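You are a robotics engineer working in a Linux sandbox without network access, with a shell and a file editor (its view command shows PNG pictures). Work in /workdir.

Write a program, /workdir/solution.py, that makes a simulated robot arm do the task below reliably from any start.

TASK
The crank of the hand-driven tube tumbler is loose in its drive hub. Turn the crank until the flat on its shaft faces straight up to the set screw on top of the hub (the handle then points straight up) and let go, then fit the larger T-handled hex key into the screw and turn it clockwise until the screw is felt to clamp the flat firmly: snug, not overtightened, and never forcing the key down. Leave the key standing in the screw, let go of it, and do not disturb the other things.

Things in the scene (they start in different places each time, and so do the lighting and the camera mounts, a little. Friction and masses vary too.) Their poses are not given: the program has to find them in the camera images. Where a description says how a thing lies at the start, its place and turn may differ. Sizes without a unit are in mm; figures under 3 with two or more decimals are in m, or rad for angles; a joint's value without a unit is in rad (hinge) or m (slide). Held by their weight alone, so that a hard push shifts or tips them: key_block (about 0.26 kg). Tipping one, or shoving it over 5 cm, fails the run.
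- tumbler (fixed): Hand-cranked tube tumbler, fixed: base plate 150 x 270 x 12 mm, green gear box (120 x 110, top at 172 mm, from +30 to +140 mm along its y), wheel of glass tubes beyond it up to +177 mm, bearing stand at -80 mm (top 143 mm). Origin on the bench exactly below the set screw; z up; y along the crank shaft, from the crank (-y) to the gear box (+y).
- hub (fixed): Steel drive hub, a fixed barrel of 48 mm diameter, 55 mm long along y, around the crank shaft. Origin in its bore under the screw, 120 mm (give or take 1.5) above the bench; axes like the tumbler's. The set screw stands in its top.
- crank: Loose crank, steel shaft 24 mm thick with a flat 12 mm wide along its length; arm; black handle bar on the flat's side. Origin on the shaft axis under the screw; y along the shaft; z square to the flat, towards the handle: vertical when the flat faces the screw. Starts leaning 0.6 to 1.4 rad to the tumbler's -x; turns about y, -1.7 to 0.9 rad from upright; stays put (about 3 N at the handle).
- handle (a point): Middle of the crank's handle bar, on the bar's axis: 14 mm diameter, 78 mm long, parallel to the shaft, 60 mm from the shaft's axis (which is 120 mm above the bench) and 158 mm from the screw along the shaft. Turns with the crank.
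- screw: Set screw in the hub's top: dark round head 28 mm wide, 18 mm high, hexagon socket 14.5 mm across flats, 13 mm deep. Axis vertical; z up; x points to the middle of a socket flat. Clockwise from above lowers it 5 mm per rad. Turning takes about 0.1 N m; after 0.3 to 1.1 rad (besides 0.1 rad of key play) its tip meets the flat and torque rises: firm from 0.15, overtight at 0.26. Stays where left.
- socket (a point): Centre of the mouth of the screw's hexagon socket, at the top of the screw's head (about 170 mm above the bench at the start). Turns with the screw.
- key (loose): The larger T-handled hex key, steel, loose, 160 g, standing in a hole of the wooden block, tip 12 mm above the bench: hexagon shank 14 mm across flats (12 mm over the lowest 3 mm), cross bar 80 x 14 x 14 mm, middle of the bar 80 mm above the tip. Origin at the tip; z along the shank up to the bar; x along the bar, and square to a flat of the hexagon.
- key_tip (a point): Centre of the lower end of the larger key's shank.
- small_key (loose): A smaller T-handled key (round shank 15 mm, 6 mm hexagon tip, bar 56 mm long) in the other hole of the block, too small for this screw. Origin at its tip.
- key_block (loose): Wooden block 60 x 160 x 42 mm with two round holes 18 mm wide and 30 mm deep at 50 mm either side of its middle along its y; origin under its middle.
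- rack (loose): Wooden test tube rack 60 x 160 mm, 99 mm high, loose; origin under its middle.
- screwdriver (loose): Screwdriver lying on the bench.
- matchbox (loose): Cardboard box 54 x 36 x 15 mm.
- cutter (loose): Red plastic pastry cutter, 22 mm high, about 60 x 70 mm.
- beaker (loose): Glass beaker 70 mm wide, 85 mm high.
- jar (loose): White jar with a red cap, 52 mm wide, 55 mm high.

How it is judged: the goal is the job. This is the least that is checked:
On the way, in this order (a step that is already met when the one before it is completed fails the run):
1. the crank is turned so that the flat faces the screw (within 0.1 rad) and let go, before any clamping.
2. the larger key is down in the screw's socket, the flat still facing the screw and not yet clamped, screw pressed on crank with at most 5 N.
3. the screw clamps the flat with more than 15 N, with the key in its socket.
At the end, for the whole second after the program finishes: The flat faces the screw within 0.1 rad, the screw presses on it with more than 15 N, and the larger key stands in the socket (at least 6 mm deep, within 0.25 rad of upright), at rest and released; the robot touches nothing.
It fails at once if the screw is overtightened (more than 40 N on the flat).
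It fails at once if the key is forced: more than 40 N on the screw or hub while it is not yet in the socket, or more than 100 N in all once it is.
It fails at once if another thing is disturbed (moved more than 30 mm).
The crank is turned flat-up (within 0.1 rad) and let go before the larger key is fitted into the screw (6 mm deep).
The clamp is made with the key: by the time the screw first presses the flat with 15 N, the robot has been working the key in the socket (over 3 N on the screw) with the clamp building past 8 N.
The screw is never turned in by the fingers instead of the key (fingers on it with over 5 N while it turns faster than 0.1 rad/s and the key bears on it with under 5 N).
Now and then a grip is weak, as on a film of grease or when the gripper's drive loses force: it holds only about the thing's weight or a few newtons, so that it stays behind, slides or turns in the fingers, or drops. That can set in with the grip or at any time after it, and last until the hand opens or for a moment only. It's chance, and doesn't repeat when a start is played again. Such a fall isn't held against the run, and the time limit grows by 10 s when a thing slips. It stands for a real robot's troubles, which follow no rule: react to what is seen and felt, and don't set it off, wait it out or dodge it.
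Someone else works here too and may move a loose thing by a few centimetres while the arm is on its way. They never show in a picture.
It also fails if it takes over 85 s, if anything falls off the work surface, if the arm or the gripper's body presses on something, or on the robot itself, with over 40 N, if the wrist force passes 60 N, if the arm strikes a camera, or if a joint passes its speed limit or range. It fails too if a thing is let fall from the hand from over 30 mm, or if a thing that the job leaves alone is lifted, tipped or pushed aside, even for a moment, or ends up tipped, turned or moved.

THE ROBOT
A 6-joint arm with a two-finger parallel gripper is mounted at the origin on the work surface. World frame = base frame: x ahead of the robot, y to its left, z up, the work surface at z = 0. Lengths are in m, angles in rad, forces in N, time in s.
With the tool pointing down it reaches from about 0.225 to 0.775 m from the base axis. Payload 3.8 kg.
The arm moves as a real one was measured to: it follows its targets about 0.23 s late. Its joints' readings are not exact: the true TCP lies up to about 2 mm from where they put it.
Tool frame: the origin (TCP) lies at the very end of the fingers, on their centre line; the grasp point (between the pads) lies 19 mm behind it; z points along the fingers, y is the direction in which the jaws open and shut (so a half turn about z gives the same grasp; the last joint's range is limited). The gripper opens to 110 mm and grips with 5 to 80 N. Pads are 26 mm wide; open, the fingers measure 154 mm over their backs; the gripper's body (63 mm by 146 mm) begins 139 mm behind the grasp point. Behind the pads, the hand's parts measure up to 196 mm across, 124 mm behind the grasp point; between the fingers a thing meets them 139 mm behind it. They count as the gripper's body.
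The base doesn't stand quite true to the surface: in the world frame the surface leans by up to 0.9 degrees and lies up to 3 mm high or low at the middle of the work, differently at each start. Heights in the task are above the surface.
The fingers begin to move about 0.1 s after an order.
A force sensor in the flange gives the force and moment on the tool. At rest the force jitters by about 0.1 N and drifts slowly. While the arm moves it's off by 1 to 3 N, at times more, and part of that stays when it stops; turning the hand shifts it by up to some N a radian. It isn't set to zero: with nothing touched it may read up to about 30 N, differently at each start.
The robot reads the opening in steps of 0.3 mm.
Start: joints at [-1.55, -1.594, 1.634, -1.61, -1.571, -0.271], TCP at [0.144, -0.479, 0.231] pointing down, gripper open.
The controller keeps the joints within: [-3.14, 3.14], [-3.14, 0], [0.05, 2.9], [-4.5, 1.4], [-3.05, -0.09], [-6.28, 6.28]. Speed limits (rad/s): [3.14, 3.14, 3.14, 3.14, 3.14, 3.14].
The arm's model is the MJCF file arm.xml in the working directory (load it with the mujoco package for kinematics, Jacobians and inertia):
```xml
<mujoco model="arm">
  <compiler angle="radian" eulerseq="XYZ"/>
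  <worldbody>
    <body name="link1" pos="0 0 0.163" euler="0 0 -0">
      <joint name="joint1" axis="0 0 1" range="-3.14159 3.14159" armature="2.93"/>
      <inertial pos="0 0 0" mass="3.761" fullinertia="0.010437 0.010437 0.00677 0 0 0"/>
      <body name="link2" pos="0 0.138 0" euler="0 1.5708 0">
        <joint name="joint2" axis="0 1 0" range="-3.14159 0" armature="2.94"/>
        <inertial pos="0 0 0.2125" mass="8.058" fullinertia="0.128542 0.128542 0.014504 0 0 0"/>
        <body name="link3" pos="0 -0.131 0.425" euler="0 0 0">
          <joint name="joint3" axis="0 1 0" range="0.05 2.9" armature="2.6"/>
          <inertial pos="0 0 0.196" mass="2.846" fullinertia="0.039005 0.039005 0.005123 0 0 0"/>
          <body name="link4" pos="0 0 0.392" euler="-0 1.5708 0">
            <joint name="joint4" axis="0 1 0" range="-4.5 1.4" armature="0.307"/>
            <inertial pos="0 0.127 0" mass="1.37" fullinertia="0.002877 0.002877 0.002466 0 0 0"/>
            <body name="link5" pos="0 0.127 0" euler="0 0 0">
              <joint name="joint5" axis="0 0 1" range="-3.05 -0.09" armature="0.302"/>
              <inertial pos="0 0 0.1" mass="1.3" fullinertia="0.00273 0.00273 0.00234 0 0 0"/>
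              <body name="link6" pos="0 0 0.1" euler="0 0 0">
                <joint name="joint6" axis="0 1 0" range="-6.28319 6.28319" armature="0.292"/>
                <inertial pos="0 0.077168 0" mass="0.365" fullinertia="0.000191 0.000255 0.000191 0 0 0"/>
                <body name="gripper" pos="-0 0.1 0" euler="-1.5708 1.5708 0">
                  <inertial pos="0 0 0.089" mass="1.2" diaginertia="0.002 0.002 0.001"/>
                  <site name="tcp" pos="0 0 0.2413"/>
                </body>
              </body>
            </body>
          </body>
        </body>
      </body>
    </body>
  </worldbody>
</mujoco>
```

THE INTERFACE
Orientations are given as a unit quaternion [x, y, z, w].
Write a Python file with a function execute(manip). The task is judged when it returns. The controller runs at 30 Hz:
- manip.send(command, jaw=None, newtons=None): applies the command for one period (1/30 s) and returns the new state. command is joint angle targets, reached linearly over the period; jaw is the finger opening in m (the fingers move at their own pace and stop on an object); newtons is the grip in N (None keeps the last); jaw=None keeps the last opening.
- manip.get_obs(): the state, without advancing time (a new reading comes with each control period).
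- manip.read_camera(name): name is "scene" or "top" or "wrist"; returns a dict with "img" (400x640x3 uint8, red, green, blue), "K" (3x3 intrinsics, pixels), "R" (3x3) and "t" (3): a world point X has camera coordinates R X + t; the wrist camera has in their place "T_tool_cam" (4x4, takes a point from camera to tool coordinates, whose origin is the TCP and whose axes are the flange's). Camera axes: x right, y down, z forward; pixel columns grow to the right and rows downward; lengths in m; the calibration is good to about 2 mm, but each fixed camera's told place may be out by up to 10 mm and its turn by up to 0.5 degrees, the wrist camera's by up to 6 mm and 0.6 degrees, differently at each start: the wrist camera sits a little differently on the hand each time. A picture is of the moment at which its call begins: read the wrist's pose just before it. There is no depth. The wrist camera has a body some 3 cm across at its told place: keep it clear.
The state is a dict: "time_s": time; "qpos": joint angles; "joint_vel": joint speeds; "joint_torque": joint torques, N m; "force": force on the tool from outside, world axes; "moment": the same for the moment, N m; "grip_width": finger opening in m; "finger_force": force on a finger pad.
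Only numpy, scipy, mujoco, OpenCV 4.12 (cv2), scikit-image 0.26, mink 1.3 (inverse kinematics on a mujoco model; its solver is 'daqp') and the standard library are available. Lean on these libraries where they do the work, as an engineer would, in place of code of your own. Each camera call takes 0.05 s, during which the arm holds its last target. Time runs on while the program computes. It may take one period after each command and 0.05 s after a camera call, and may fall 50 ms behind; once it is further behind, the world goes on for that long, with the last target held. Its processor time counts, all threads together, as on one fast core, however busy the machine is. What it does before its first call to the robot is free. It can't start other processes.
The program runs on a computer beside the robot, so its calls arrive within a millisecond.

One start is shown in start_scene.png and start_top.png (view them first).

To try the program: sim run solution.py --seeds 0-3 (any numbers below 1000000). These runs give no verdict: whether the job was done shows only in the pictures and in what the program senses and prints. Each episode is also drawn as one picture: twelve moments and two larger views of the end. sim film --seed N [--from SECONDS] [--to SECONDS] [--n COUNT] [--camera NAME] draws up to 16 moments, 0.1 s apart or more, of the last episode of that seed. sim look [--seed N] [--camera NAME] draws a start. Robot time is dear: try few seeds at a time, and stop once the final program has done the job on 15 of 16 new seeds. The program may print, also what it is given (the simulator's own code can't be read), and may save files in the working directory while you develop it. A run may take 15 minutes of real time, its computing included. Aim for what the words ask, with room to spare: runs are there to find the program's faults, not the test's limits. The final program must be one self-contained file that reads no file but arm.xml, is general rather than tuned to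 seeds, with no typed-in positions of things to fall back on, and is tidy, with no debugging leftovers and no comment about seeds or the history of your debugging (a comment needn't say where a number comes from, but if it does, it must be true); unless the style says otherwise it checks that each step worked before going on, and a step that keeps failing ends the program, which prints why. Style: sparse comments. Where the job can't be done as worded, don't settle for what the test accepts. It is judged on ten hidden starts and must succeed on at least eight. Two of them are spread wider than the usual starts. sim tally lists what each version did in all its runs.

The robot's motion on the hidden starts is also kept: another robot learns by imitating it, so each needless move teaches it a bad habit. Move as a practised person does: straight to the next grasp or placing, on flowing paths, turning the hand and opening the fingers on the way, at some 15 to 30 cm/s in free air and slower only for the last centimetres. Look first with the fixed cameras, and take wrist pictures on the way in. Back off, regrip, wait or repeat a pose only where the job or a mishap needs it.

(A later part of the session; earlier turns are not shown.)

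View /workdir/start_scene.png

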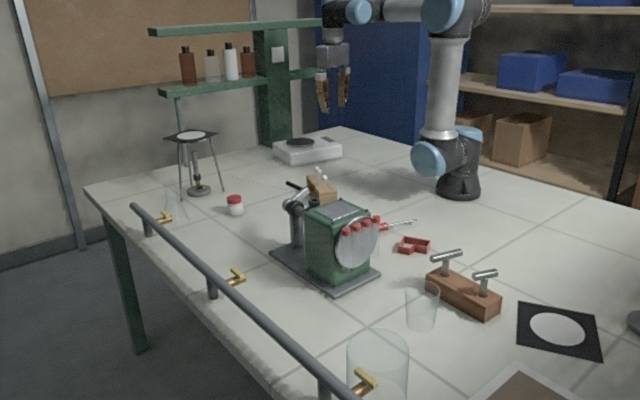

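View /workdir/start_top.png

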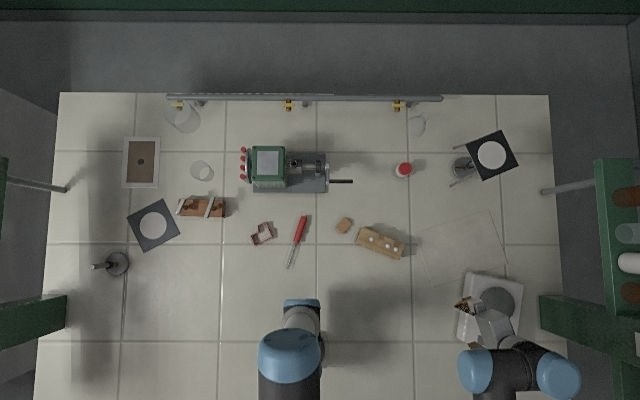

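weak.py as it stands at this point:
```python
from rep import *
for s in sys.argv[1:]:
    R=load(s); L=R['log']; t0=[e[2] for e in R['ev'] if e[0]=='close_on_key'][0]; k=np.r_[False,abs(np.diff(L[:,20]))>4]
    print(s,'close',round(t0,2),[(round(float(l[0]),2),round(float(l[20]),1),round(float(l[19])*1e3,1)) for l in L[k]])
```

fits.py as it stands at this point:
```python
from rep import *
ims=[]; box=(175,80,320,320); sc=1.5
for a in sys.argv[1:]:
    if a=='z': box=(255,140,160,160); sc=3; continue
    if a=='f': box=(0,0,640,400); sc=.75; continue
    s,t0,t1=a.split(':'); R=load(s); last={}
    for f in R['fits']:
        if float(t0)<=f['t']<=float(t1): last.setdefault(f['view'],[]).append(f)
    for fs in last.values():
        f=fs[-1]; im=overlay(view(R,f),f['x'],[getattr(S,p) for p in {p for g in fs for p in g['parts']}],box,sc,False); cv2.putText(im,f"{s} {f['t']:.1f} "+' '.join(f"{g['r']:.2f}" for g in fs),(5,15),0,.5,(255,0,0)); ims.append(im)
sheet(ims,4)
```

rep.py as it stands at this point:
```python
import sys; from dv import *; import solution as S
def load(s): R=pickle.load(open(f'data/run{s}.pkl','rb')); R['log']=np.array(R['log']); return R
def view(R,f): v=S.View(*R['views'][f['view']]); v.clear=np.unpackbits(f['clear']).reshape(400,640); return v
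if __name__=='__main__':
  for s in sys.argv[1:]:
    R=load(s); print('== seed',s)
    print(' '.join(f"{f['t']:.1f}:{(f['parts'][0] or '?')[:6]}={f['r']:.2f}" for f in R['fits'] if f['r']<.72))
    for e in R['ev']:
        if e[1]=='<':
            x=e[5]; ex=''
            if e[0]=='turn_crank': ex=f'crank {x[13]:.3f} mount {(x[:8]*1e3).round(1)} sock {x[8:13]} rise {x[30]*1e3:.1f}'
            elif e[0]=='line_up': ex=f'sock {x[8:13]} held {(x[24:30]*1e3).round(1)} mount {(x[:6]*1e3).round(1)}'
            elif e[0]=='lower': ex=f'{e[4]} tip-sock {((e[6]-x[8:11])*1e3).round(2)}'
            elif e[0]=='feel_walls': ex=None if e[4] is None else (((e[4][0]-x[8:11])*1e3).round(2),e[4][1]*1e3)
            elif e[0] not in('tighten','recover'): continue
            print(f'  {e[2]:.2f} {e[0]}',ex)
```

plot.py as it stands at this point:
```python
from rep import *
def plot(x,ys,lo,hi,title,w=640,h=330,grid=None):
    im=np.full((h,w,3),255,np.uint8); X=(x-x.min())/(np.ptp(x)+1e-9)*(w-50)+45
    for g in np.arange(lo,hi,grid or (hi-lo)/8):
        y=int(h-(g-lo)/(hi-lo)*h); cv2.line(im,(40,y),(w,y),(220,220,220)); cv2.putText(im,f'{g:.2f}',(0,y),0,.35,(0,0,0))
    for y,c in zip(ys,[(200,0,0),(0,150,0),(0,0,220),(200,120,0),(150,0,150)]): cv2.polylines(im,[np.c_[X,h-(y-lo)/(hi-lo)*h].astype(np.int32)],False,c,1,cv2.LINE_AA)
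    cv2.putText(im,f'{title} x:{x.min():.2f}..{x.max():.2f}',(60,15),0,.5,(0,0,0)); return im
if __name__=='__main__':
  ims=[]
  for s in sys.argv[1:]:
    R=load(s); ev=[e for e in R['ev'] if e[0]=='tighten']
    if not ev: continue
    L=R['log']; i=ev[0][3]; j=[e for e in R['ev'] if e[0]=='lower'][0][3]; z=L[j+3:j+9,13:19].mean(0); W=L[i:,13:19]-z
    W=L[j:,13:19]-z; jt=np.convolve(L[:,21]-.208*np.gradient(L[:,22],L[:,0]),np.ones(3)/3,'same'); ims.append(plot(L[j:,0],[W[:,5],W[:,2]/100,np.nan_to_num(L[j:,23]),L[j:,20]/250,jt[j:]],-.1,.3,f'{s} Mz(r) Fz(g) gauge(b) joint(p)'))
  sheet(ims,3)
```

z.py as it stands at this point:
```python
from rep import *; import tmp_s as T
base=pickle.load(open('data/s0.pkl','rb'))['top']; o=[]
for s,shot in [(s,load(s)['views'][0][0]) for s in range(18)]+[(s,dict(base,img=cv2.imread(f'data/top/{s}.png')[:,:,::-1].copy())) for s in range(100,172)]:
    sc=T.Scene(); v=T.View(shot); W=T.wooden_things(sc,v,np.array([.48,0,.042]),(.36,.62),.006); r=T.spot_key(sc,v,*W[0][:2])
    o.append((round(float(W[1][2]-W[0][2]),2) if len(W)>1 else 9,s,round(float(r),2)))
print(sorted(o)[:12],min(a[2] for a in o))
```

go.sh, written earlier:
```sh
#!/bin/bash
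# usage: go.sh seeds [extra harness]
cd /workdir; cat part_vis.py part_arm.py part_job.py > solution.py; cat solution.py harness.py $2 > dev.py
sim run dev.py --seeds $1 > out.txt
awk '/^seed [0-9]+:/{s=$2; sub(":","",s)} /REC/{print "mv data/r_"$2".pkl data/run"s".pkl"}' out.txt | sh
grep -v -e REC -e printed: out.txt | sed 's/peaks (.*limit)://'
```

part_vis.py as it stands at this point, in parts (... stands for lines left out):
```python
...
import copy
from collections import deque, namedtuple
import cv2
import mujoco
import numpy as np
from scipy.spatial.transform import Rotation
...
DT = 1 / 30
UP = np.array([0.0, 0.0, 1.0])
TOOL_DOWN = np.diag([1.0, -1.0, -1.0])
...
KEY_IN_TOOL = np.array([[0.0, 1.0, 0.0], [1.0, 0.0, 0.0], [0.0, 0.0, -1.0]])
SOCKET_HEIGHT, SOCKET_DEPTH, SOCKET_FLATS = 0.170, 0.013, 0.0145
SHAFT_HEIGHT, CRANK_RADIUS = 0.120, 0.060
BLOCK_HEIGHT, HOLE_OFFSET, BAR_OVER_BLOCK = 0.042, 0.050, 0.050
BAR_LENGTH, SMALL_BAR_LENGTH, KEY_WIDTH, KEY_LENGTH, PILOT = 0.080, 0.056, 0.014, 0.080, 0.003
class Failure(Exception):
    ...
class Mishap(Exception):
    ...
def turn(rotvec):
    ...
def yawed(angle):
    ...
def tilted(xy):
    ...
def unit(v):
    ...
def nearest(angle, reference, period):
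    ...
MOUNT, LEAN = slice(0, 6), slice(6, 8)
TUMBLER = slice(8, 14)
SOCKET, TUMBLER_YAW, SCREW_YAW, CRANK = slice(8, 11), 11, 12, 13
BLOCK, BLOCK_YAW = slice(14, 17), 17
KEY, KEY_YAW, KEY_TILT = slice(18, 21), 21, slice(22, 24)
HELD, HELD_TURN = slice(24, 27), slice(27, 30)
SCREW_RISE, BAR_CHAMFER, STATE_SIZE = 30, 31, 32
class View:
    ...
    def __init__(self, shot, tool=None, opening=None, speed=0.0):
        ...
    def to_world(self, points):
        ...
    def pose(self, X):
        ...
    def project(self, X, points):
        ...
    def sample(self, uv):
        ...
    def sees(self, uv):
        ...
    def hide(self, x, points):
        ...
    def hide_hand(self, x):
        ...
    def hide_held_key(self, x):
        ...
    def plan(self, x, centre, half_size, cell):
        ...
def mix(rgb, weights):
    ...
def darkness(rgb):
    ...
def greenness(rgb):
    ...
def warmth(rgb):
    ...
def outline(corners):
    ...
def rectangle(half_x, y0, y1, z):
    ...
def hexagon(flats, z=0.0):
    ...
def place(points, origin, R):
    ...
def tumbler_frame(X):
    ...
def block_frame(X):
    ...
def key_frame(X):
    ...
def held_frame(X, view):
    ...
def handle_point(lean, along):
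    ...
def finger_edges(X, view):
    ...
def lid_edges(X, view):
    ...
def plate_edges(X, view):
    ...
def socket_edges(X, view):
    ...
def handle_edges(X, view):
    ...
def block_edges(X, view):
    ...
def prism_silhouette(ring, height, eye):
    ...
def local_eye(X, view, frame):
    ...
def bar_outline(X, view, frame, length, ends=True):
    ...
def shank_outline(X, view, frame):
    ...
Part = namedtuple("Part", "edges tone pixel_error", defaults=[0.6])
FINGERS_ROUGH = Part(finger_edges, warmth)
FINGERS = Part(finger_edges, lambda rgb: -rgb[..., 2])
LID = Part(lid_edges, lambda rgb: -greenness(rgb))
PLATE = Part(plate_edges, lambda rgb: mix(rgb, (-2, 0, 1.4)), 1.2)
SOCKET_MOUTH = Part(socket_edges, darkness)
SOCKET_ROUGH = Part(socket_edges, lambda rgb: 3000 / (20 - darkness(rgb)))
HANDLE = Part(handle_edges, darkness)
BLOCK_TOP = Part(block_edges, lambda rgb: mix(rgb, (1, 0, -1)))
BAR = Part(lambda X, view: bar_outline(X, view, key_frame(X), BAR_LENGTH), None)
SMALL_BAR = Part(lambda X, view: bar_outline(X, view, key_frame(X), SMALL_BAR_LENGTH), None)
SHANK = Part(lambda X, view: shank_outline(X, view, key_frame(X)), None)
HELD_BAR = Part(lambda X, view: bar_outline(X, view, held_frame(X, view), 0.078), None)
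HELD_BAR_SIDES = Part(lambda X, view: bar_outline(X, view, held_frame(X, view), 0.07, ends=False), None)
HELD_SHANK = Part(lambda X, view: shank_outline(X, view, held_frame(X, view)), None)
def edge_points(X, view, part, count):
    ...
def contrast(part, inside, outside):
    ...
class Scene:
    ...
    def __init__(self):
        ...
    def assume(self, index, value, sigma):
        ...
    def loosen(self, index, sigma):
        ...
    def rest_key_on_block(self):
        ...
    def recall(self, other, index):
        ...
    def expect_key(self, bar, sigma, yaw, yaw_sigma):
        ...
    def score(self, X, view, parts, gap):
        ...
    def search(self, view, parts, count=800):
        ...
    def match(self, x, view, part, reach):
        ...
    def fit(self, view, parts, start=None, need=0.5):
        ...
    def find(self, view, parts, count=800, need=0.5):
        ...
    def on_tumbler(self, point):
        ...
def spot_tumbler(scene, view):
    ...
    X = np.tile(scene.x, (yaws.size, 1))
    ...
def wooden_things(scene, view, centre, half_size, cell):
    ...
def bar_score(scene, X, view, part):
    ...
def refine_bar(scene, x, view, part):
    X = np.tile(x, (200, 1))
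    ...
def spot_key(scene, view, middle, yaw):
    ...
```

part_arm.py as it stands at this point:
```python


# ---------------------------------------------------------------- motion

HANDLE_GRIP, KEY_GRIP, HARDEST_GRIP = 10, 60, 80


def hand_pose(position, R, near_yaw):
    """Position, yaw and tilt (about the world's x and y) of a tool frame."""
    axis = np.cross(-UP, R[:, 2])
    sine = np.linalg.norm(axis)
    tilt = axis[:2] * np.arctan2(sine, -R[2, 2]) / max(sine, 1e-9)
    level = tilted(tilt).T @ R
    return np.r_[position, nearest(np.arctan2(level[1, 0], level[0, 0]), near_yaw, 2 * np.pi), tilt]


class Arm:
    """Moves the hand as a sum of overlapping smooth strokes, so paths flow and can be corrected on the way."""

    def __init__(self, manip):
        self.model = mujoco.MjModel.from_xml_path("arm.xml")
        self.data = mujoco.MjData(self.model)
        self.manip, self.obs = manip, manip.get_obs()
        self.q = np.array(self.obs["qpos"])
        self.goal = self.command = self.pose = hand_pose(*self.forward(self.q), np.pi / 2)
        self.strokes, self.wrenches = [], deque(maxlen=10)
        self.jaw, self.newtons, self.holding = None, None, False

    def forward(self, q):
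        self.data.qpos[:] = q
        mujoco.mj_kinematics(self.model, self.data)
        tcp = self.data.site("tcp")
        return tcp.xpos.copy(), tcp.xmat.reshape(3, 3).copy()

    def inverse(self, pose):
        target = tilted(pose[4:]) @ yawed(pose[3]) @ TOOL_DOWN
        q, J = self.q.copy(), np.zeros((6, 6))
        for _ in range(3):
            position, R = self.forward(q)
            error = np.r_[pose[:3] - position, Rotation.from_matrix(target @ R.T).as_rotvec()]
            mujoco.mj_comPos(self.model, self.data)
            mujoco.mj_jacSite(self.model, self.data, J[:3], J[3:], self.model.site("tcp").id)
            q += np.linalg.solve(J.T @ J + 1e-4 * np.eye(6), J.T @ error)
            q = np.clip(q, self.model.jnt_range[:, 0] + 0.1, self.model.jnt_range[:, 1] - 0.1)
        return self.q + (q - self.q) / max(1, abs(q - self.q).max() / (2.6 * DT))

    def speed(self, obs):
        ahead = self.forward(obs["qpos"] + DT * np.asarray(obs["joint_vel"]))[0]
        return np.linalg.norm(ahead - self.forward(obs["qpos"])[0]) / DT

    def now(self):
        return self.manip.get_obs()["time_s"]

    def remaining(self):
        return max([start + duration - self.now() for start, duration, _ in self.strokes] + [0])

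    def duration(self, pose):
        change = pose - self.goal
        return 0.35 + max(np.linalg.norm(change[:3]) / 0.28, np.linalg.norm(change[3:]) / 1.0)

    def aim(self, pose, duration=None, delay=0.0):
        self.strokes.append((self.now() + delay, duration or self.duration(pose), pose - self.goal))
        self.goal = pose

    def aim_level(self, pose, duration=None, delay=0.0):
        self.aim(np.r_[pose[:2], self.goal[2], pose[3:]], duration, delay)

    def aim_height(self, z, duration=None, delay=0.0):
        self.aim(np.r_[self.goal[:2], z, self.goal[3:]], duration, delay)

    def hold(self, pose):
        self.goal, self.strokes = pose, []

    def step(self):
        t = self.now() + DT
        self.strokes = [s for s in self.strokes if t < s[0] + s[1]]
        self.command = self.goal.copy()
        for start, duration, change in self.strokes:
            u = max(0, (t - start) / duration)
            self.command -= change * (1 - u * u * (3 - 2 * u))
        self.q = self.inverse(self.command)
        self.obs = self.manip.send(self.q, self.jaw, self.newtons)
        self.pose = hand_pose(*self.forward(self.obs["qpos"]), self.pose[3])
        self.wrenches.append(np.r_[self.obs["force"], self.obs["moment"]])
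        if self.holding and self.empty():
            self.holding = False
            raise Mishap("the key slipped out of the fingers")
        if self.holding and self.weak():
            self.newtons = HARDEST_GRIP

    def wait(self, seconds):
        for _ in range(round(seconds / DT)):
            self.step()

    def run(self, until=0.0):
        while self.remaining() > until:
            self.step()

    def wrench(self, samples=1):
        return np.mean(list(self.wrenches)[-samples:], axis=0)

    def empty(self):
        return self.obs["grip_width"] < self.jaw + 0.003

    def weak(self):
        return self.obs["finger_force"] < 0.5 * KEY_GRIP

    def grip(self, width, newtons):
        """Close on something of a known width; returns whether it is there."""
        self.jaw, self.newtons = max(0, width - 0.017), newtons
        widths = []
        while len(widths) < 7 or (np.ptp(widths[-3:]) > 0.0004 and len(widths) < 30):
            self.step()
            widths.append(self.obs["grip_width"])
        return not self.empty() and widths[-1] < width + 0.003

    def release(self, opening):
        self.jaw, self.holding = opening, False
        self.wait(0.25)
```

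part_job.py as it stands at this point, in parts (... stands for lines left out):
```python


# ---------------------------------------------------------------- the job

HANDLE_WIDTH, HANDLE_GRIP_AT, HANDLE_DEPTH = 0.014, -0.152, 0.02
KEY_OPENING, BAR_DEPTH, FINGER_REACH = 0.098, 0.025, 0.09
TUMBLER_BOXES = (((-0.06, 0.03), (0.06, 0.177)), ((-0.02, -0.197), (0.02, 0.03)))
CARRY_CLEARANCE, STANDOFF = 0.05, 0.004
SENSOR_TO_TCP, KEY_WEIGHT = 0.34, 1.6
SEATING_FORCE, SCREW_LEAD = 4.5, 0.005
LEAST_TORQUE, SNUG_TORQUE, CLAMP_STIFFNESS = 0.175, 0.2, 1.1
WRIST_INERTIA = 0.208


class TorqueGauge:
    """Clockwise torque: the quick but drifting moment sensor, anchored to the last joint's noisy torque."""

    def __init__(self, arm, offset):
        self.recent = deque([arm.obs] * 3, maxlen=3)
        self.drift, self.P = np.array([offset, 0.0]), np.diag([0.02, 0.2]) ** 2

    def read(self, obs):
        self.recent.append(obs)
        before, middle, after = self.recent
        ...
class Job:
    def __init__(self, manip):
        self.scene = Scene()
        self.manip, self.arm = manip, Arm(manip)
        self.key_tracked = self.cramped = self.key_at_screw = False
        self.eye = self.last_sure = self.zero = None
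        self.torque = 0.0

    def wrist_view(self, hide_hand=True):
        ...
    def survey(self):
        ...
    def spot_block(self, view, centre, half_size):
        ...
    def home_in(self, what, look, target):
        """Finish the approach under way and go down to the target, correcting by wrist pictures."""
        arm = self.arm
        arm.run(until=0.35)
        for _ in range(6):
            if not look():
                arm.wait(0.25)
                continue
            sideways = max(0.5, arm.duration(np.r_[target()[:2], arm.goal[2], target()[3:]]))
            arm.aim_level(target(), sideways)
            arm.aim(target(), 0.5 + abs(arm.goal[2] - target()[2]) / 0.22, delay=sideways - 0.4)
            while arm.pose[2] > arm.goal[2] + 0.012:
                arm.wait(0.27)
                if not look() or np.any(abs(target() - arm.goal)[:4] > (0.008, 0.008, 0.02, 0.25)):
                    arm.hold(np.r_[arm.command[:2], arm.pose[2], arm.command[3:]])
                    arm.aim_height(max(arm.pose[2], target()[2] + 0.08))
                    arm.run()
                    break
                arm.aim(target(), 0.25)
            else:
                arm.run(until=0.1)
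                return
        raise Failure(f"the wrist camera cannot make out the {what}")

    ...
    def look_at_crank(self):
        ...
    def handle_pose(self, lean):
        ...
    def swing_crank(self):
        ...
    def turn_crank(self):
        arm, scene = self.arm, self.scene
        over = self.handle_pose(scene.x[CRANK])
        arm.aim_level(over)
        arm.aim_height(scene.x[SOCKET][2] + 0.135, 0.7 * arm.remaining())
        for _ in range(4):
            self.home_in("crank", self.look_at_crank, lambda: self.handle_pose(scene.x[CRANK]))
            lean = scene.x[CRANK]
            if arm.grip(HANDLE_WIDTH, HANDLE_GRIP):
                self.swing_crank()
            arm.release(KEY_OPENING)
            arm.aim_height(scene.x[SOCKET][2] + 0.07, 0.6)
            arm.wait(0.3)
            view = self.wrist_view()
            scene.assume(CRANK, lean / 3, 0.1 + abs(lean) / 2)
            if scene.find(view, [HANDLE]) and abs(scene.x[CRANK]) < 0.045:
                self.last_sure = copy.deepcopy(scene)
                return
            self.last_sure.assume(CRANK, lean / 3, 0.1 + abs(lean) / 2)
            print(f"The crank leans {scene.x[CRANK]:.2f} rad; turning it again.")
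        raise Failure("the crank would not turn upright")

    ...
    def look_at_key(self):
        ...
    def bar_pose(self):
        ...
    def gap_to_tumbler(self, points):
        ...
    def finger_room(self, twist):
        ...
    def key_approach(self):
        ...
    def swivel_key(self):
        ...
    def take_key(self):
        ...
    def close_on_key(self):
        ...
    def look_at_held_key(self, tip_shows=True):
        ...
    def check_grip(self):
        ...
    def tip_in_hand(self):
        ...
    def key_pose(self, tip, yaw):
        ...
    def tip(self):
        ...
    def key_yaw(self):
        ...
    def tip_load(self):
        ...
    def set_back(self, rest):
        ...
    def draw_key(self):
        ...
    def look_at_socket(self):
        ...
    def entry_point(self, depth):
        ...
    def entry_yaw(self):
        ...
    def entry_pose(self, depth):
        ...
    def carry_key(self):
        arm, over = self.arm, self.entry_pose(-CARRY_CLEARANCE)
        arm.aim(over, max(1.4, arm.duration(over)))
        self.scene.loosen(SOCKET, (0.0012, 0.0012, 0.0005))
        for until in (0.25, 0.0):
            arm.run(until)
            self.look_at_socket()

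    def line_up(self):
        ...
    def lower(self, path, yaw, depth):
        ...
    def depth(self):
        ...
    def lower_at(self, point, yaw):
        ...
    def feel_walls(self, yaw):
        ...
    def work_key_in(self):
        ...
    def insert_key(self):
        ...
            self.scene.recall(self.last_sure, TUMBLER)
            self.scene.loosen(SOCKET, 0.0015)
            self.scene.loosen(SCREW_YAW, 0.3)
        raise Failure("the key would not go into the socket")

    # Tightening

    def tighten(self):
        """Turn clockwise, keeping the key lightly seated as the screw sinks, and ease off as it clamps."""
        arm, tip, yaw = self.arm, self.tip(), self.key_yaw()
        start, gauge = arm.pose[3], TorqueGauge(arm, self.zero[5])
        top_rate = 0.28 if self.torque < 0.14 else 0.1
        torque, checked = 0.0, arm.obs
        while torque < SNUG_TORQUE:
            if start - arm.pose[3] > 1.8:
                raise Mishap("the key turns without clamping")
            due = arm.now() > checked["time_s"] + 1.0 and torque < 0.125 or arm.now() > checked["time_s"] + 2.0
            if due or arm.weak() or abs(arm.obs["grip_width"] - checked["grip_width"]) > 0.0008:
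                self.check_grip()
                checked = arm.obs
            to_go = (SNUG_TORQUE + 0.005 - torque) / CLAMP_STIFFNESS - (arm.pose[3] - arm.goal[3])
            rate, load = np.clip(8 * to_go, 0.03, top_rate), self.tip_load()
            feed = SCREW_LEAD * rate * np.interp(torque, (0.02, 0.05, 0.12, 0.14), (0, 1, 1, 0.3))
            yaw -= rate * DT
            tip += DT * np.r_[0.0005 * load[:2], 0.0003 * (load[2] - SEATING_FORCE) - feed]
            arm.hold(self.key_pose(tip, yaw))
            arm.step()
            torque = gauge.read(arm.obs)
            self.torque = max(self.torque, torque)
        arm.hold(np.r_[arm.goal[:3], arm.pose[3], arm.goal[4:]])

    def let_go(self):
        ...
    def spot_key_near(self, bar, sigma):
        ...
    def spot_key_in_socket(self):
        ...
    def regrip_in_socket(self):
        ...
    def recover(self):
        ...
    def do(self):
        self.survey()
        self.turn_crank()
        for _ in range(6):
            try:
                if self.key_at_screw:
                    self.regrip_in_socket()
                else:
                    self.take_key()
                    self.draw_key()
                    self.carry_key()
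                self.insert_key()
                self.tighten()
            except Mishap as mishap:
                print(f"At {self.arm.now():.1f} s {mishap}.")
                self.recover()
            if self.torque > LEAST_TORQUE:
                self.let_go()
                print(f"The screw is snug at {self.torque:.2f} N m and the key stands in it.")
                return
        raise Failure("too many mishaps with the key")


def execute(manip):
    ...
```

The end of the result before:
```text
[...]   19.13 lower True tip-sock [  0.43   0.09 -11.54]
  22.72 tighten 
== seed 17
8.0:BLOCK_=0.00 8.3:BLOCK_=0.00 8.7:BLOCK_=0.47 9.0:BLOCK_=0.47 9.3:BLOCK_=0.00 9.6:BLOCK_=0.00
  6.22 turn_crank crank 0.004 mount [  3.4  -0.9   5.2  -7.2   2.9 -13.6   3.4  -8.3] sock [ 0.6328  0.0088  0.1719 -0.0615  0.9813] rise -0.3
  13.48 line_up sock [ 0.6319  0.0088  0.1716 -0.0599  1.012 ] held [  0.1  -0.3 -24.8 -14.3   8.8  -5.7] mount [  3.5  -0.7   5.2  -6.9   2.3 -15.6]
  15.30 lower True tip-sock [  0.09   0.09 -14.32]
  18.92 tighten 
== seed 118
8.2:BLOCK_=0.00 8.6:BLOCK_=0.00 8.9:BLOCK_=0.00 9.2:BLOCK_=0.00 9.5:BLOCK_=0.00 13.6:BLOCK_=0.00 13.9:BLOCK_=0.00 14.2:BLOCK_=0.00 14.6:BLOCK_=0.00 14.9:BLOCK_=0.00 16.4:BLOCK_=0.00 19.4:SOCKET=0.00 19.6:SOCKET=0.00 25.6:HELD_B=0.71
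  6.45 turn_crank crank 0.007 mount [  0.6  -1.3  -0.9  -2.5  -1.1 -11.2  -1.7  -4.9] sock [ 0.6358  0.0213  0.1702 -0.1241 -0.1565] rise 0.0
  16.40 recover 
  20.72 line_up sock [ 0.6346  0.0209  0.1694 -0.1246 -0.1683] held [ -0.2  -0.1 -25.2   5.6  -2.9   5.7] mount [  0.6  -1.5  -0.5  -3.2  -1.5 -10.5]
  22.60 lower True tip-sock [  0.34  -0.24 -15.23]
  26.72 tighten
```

```bash
cd /workdir; export OMP_NUM_THREADS=1; python weak.py 118; python fits.py 118:8.1:8.7 118:13.5:14 17:8.2:8.8 15:8.6:9.4 z 118:19.3:20.3 15:12.5:13.5
```

View /workdir/pics/film_45_118.png

View /workdir/m.png

```text
118 close 15.1 [(4.17, 10.0, 11.7), (5.97, 0.0, 16.4), (9.95, 9.9, 13.1), (11.65, 0.0, 17.8), (15.3, 61.0, 74.0), (15.5, 33.6, 73.4), (15.53, 10.1, 77.4), (15.57, 3.7, 79.1), (17.22, 61.0, 74.0), (26.85, 6.3, 77.1), (26.88, 0.0, 86.1)]
```

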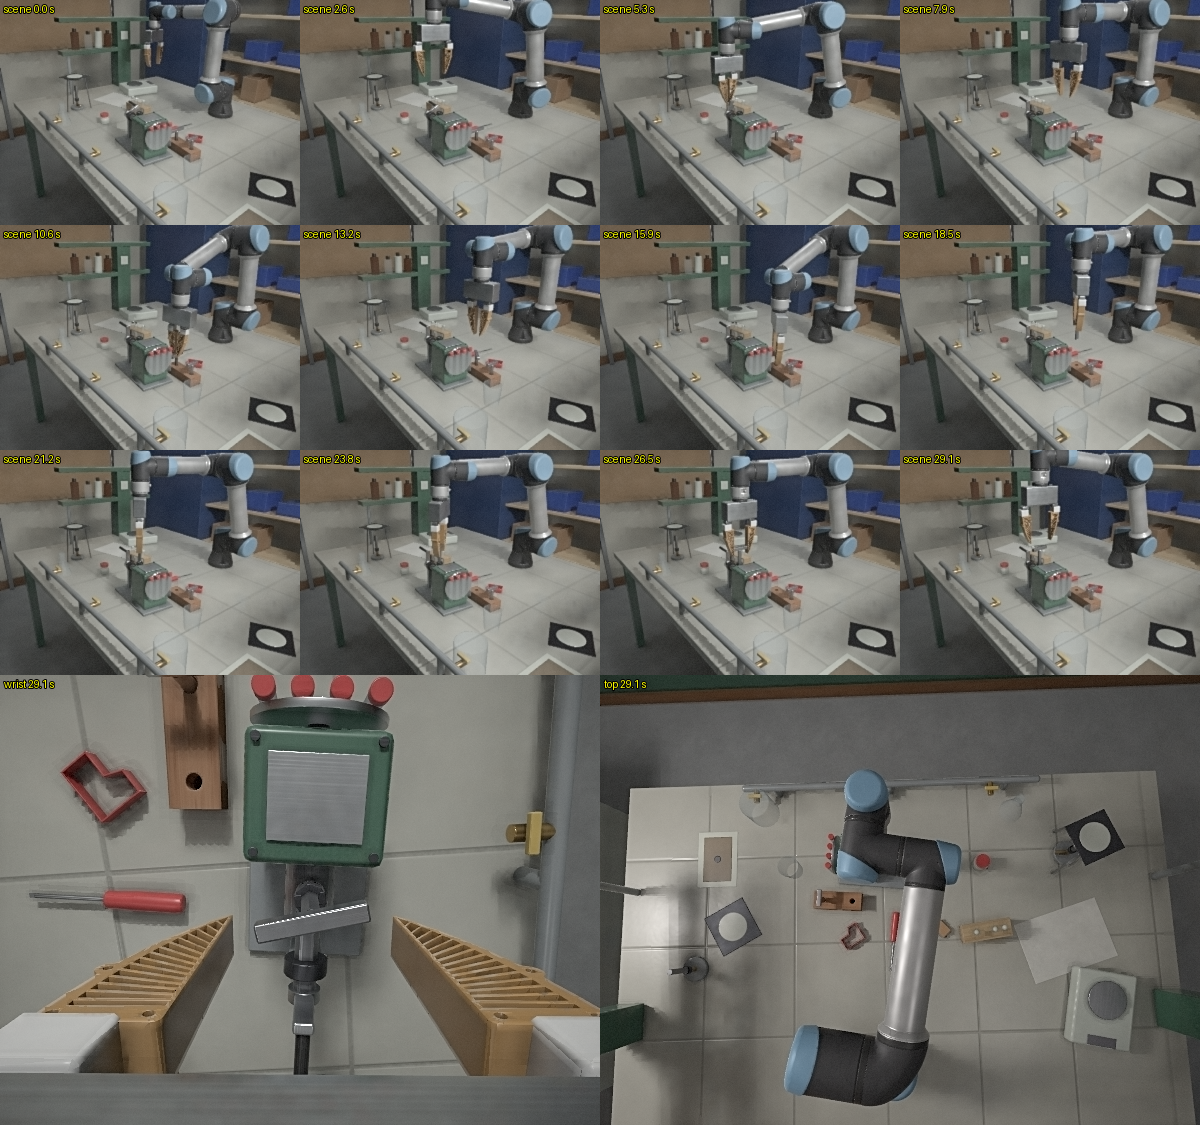

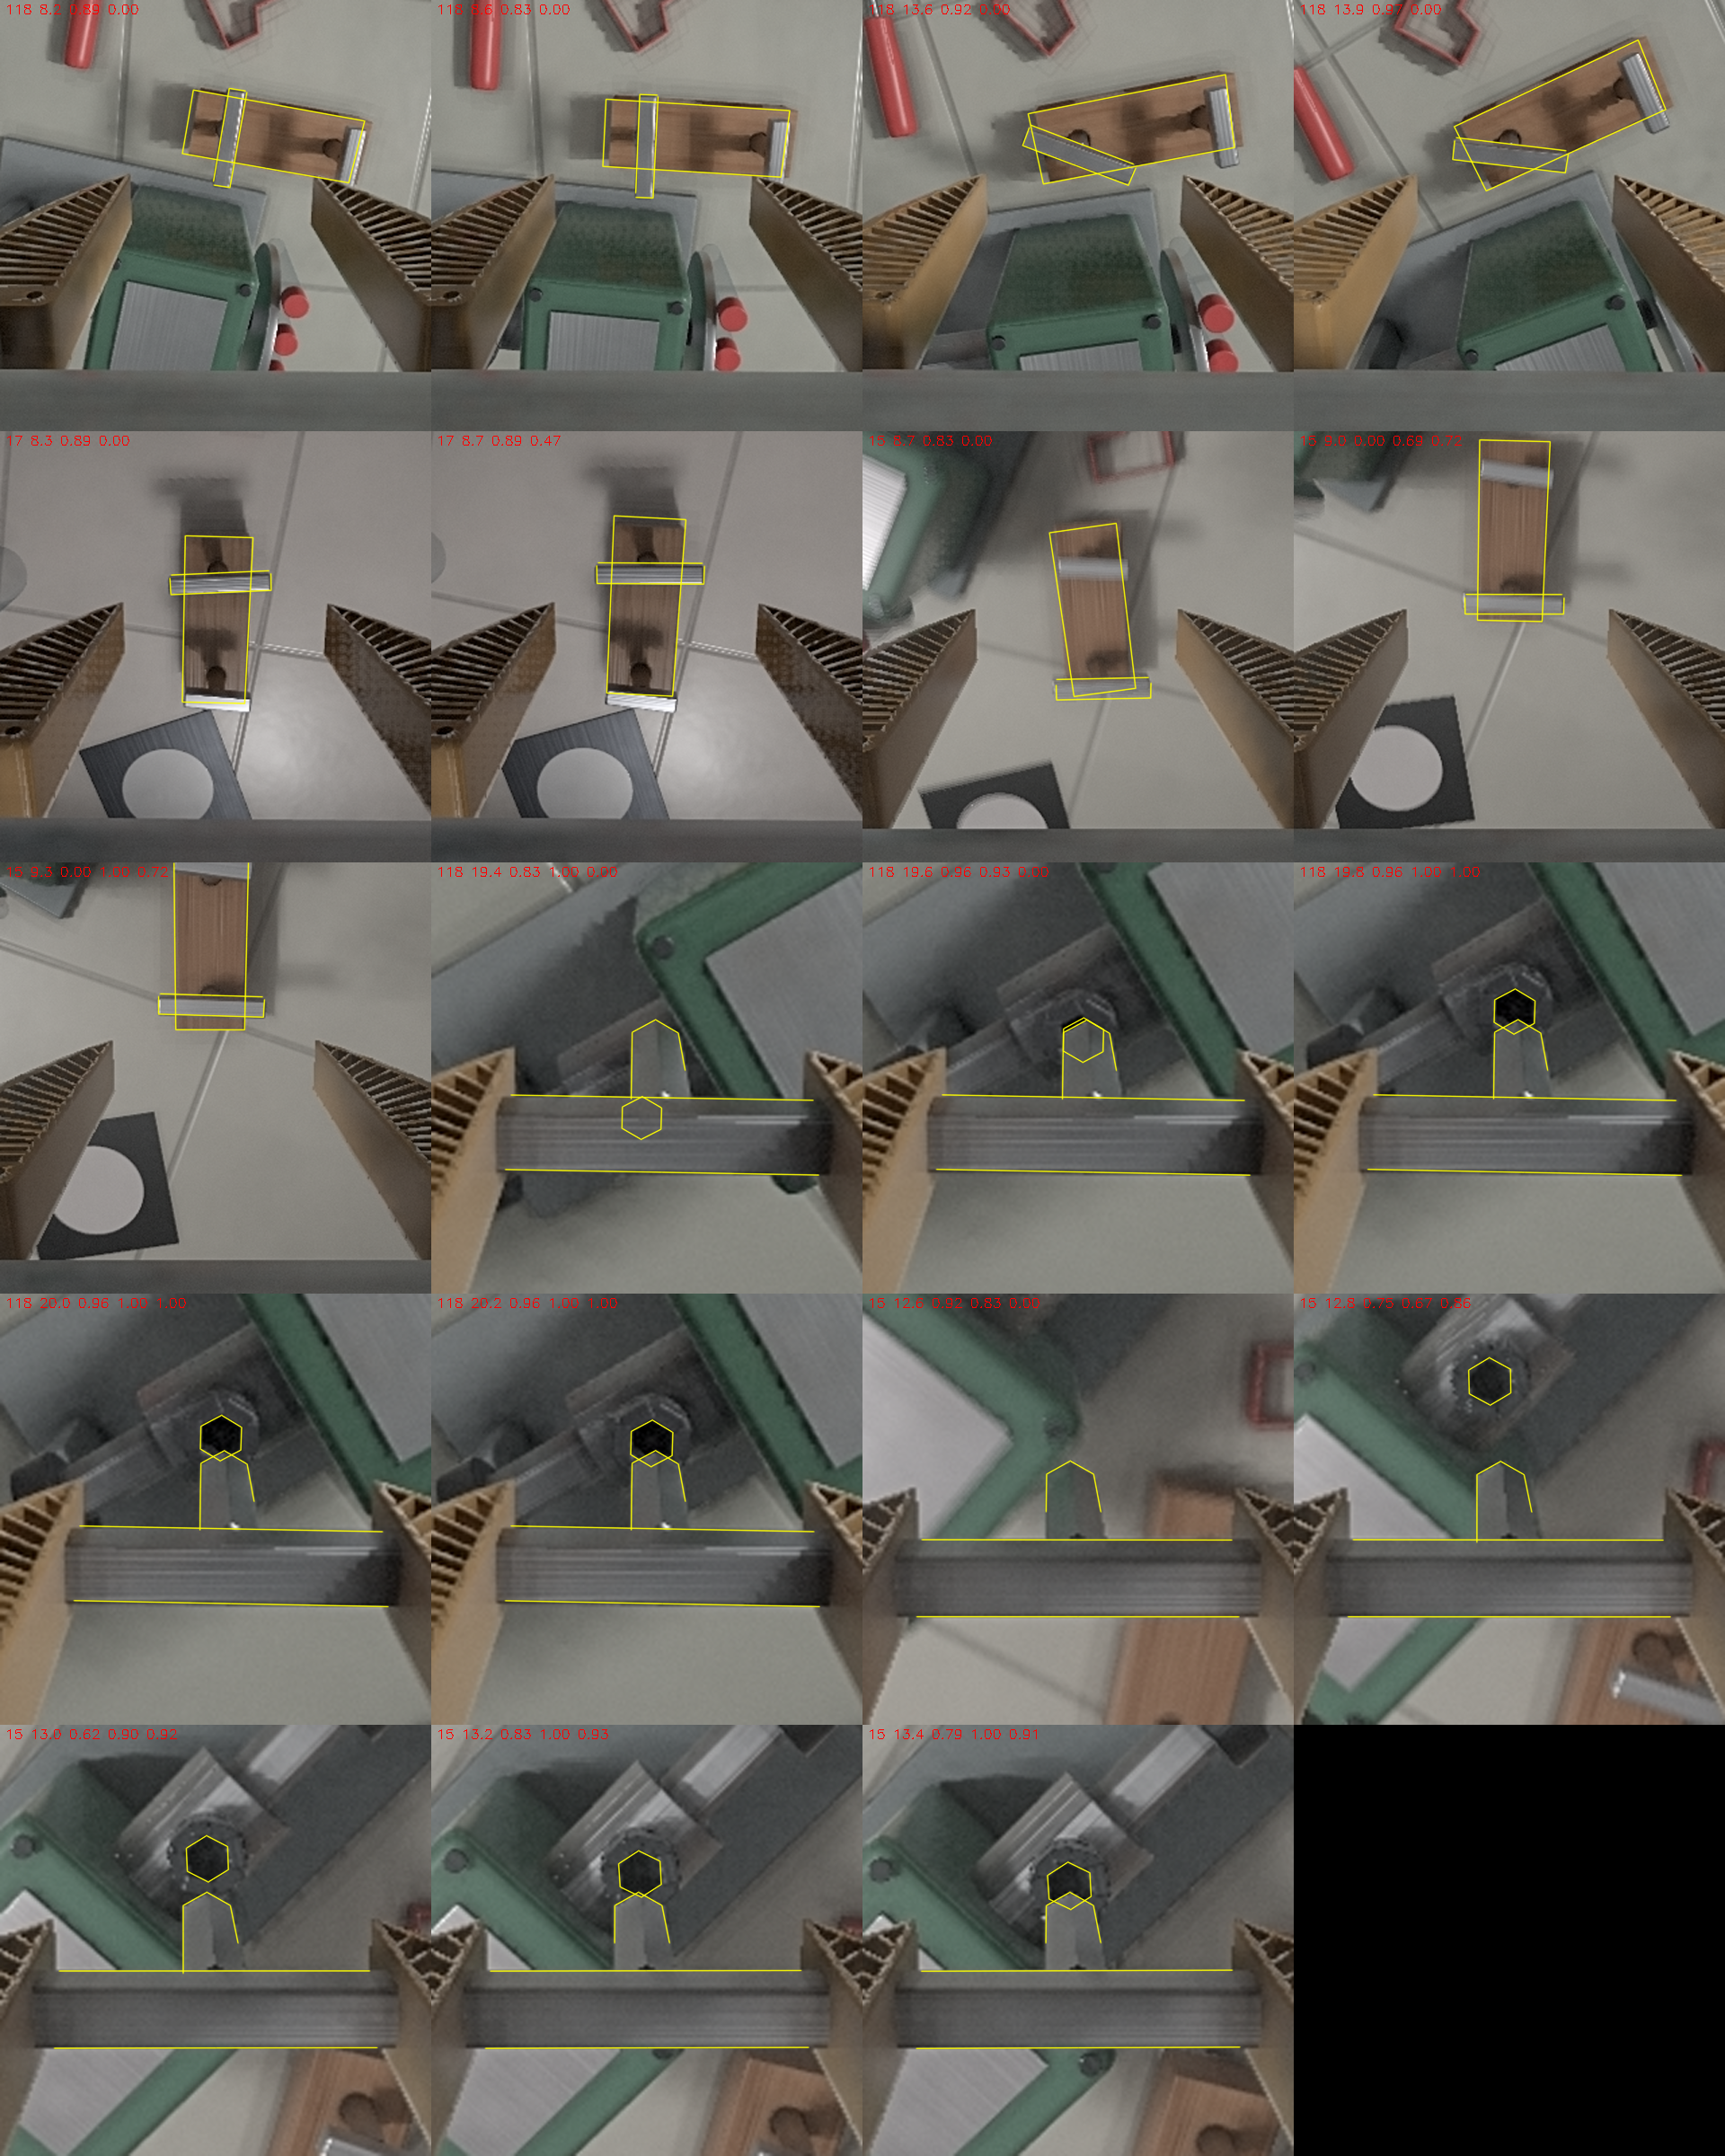

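```bash
cd /workdir; export OMP_NUM_THREADS=1; python - <<'E'
def rep(a,b):
    global s
    assert a in s,a
    s=s.replace(a,b)
s=open('part_vis.py').read()
rep("Part(block_edges, lambda rgb: mix(rgb, (1, 0, -1)))","Part(block_edges, lambda rgb: mix(rgb, (2, 0, -2)), 0.7)")
open('part_vis.py','w').write(s)
s=open('part_arm.py').read()
rep('''class Arm:''','''def highest_reach(xy):
    """Greatest height of the downward hand over a point, with the elbow still a little bent."""
    wrist_radius = np.sqrt(xy @ xy - 0.134 ** 2) - 0.1
    return np.sqrt(max(0, 0.805 ** 2 - wrist_radius ** 2)) - 0.178


class Arm:''')
open('part_arm.py','w').write(s)
s=open('part_job.py').read()
rep("arm.aim_height(scene.x[SOCKET][2] + 0.135, 0.7 * arm.remaining())","arm.aim_height(np.clip(highest_reach(over[:2]), 0.22, 0.305), 0.7 * arm.remaining())")
rep("for _ in range(6):\n            if not look","for _ in range(10):\n            if not look")
rep("CARRY_CLEARANCE, STANDOFF = 0.05,","CARRY_CLEARANCE, STANDOFF = 0.06,")
rep("        for until in (0.25","        self.scene.loosen(SCREW_YAW, 0.12)\n        for until in (0.25")
rep("LEAST_TORQUE, SNUG_TORQUE, CLAMP_STIFFNESS = 0.175, 0.2, 1.1","LEAST_TORQUE, SNUG_TORQUE, CLAMP_STIFFNESS, WIND_UP = 0.18, 0.2, 1.1, 0.08")
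a=s.index("    def tighten"); b=s.index("    # Mishaps")
s=s[:a]+'''    def turn_screw(self, gauge):
        """Turn clockwise, keeping the key lightly seated as the screw sinks, and slow down as it clamps."""
        arm, tip, yaw = self.arm, self.tip(), self.key_yaw()
        start, checked = arm.pose[3], arm.obs
        torque, top_rate = gauge.read(arm.obs), 0.28 if self.peak_torque < 0.14 else 0.1
        while torque < SNUG_TORQUE:
            if start - arm.pose[3] > (1.7 if self.peak_torque > 0.05 else 0.5):
                raise Mishap("the key turns without clamping")
            due = arm.now() > checked["time_s"] + (1.0 if torque < 0.125 else 2.0)
            if due or arm.weak() or abs(arm.obs["grip_width"] - checked["grip_width"]) > 0.0008:
                self.check_grip()
                checked = arm.obs
            to_go = (SNUG_TORQUE + 0.005 - torque) / CLAMP_STIFFNESS - (arm.pose[3] - arm.goal[3])
            rate, load = np.clip(8 * to_go, 0.03, top_rate), self.tip_load()
            feed = SCREW_LEAD * rate * np.interp(torque, (0.02, 0.05, 0.12, 0.14), (0, 1, 1, 0.3))
            yaw -= rate * DT
            tip += DT * np.r_[0.0005 * load[:2], 0.0003 * (load[2] - SEATING_FORCE) - feed]
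            arm.hold(self.key_pose(tip, yaw))
            arm.step()
            torque = gauge.read(arm.obs)
            self.peak_torque = max(self.peak_torque, torque)
        arm.hold(np.r_[arm.goal[:3], max(arm.goal[3], arm.pose[3] - 0.006), arm.goal[4:]])

    def tighten(self):
        """Returns the torque that the screw holds."""
        arm, gauge = self.arm, TorqueGauge(self.arm.obs, self.zero[5])
        for _ in range(3):
            self.turn_screw(gauge)
            held = []
            for _ in range(5):
                arm.step()
                held.append(gauge.read(arm.obs))
            if np.median(held) > LEAST_TORQUE:
                return np.median(held)
        raise Mishap("the torque does not hold")

    def let_go(self):
        """Relax the twist first, so that the key does not spring back."""
        arm = self.arm
        arm.holding = False
        arm.aim(self.key_pose(self.tip(), self.key_yaw() + WIND_UP), 0.3)
        arm.wait(0.35)
        arm.release(KEY_OPENING)
        arm.aim_height(arm.goal[2] + 0.06)
        arm.run()
        arm.wait(0.2)
        if not self.spot_key_in_socket():
            raise Failure("the screw is tight, but the key is not seen standing in it")

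'''+s[b:]
rep("def __init__(self, arm, offset):\n        self.recent = deque([arm.obs]","def __init__(self, obs, offset):\n        self.recent = deque([obs]")
rep("                self.tighten()\n","                torque = self.tighten()\n")
rep("            if self.torque > LEAST_TORQUE:\n","            else:\n"); rep("{self.torque:.2f}","{torque:.2f}"); rep("self.torque = 0.0","self.peak_torque = 0.0")
open('part_job.py','w').write(s)
E
cat > x2.py <<'E'
_lg=Job.let_go; _n=[0,0]
def _let(self):
    _n[0]+=1; _lg(self)
    if _n[0]==1:
        self.regrip_in_socket(); self.insert_key(); print("again",self.tighten()); _lg(self)
Job.let_go=_let
_ts=Job.turn_screw
def _t(self,g):
    if not _n[1]:
        _n[1]=1; t0=self.arm.now(); send=self.manip.send; arm=self.arm
        class M:
            on=True
            def get_obs(s): return self.manip.get_obs()
            def send(s,q,j,n):
                if j>.09: s.on=False
                return send(q,j,5 if s.on and arm.now()>t0+1.2 else n)
        arm.manip=M()
    _ts(self,g)
Job.turn_screw=_t
E
./go.sh 2-3 x2.py; python rep.py 2 3; cat > z.py <<'E'
from plot import *
ims=[]
for s in (2,3):
    R=load(s); L=R['log']; i=[e[3] for e in R['ev'] if e[0]=='tighten'][0]; W=L[i:,13:19]-L[i-20,13:19]; a=L[i,10]-L[i:,10]
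    ims+=[plot(a,[W[:,5]],-.1,.3,'Mz vs angle',900,400),plot(L[i:,0],[W[:,5],W[:,2]/100,a/5,L[i:,20]/300],-.1,.3,'vs time',900,400)]
sheet(ims,2)
E
python z.py
```

View /workdir/m.png

```text
seed 2: ran (33.45 s)
   {'wrist_N': 7.57, 'joint_speed': 0.29}
    At 20.1 s the grip on the key gave way.
    again 0.2087324177728544
    The screw is snug at 0.19 N m and the key stands in it.
seed 3: ran (31.37 s)
   {'wrist_N': 11.01, 'joint_speed': 0.32}
    At 17.6 s the grip on the key gave way.
    At 19.9 s the grip on the key gave way.
    again 0.21196025167680613
    The screw is snug at 0.21 N m and the key stands in it.
seed 2 drawn, picture: /workdir/pics/film_47_2.png
seed 3 drawn, picture: /workdir/pics/film_47_3.png
2 run
== seed 2
8.8:BLOCK_=0.67 9.1:BLOCK_=0.67 12.9:SOCKET=0.00
  6.58 turn_crank crank 0.005 mount [ -5.    1.8   0.4  -3.5   2.3 -11.6   2.   -4.8] sock [0.6823 0.1149 0.1713 0.0755 0.0605] rise 0.5
  14.28 line_up sock [0.6811 0.1147 0.1713 0.0772 0.0604] held [  0.2  -0.3 -24.6  -4.   10.1  -1.3] mount [ -4.9   1.9   0.2  -4.2   2.  -13.7]
  15.03 lower False tip-sock [ 0.06 -0.22 -1.69]
  17.30 feel_walls (array([-0.06, -0.98, -0.19]), np.float64(1.568815337225986))
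  18.82 lower True tip-sock [  0.14  -1.   -11.15]
  20.58 recover 
  21.88 lower True tip-sock [  1.09   4.68 -20.63]
  26.10 tighten 
  28.78 lower True tip-sock [  0.6   -1.55 -14.82]
  30.73 tighten 
== seed 3
8.9:BLOCK_=0.69 13.2:SOCKET=0.00 13.4:SOCKET=0.00
  6.68 turn_crank crank 0.003 mount [-0.5  1.5  4.2  2.7  1.9 -6.8  0.  -3.6] sock [ 0.5839  0.1156  0.1685 -0.0126 -0.0261] rise -0.7
  14.52 line_up sock [ 0.5829  0.1158  0.1685 -0.0118 -0.017 ] held [ -0.1  -0.1 -24.7 -17.4   7.5   3.8] mount [-0.3  1.6  4.1  2.6  1.  -8. ]
  16.30 lower True tip-sock [  0.2    0.01 -13.83]
  18.07 recover 
  20.37 recover 
  21.67 lower True tip-sock [ -1.12  -0.92 -14.51]
  24.40 tighten 
  27.22 lower True tip-sock [  0.11  -0.34 -16.5 ]
  28.65 tighten
```

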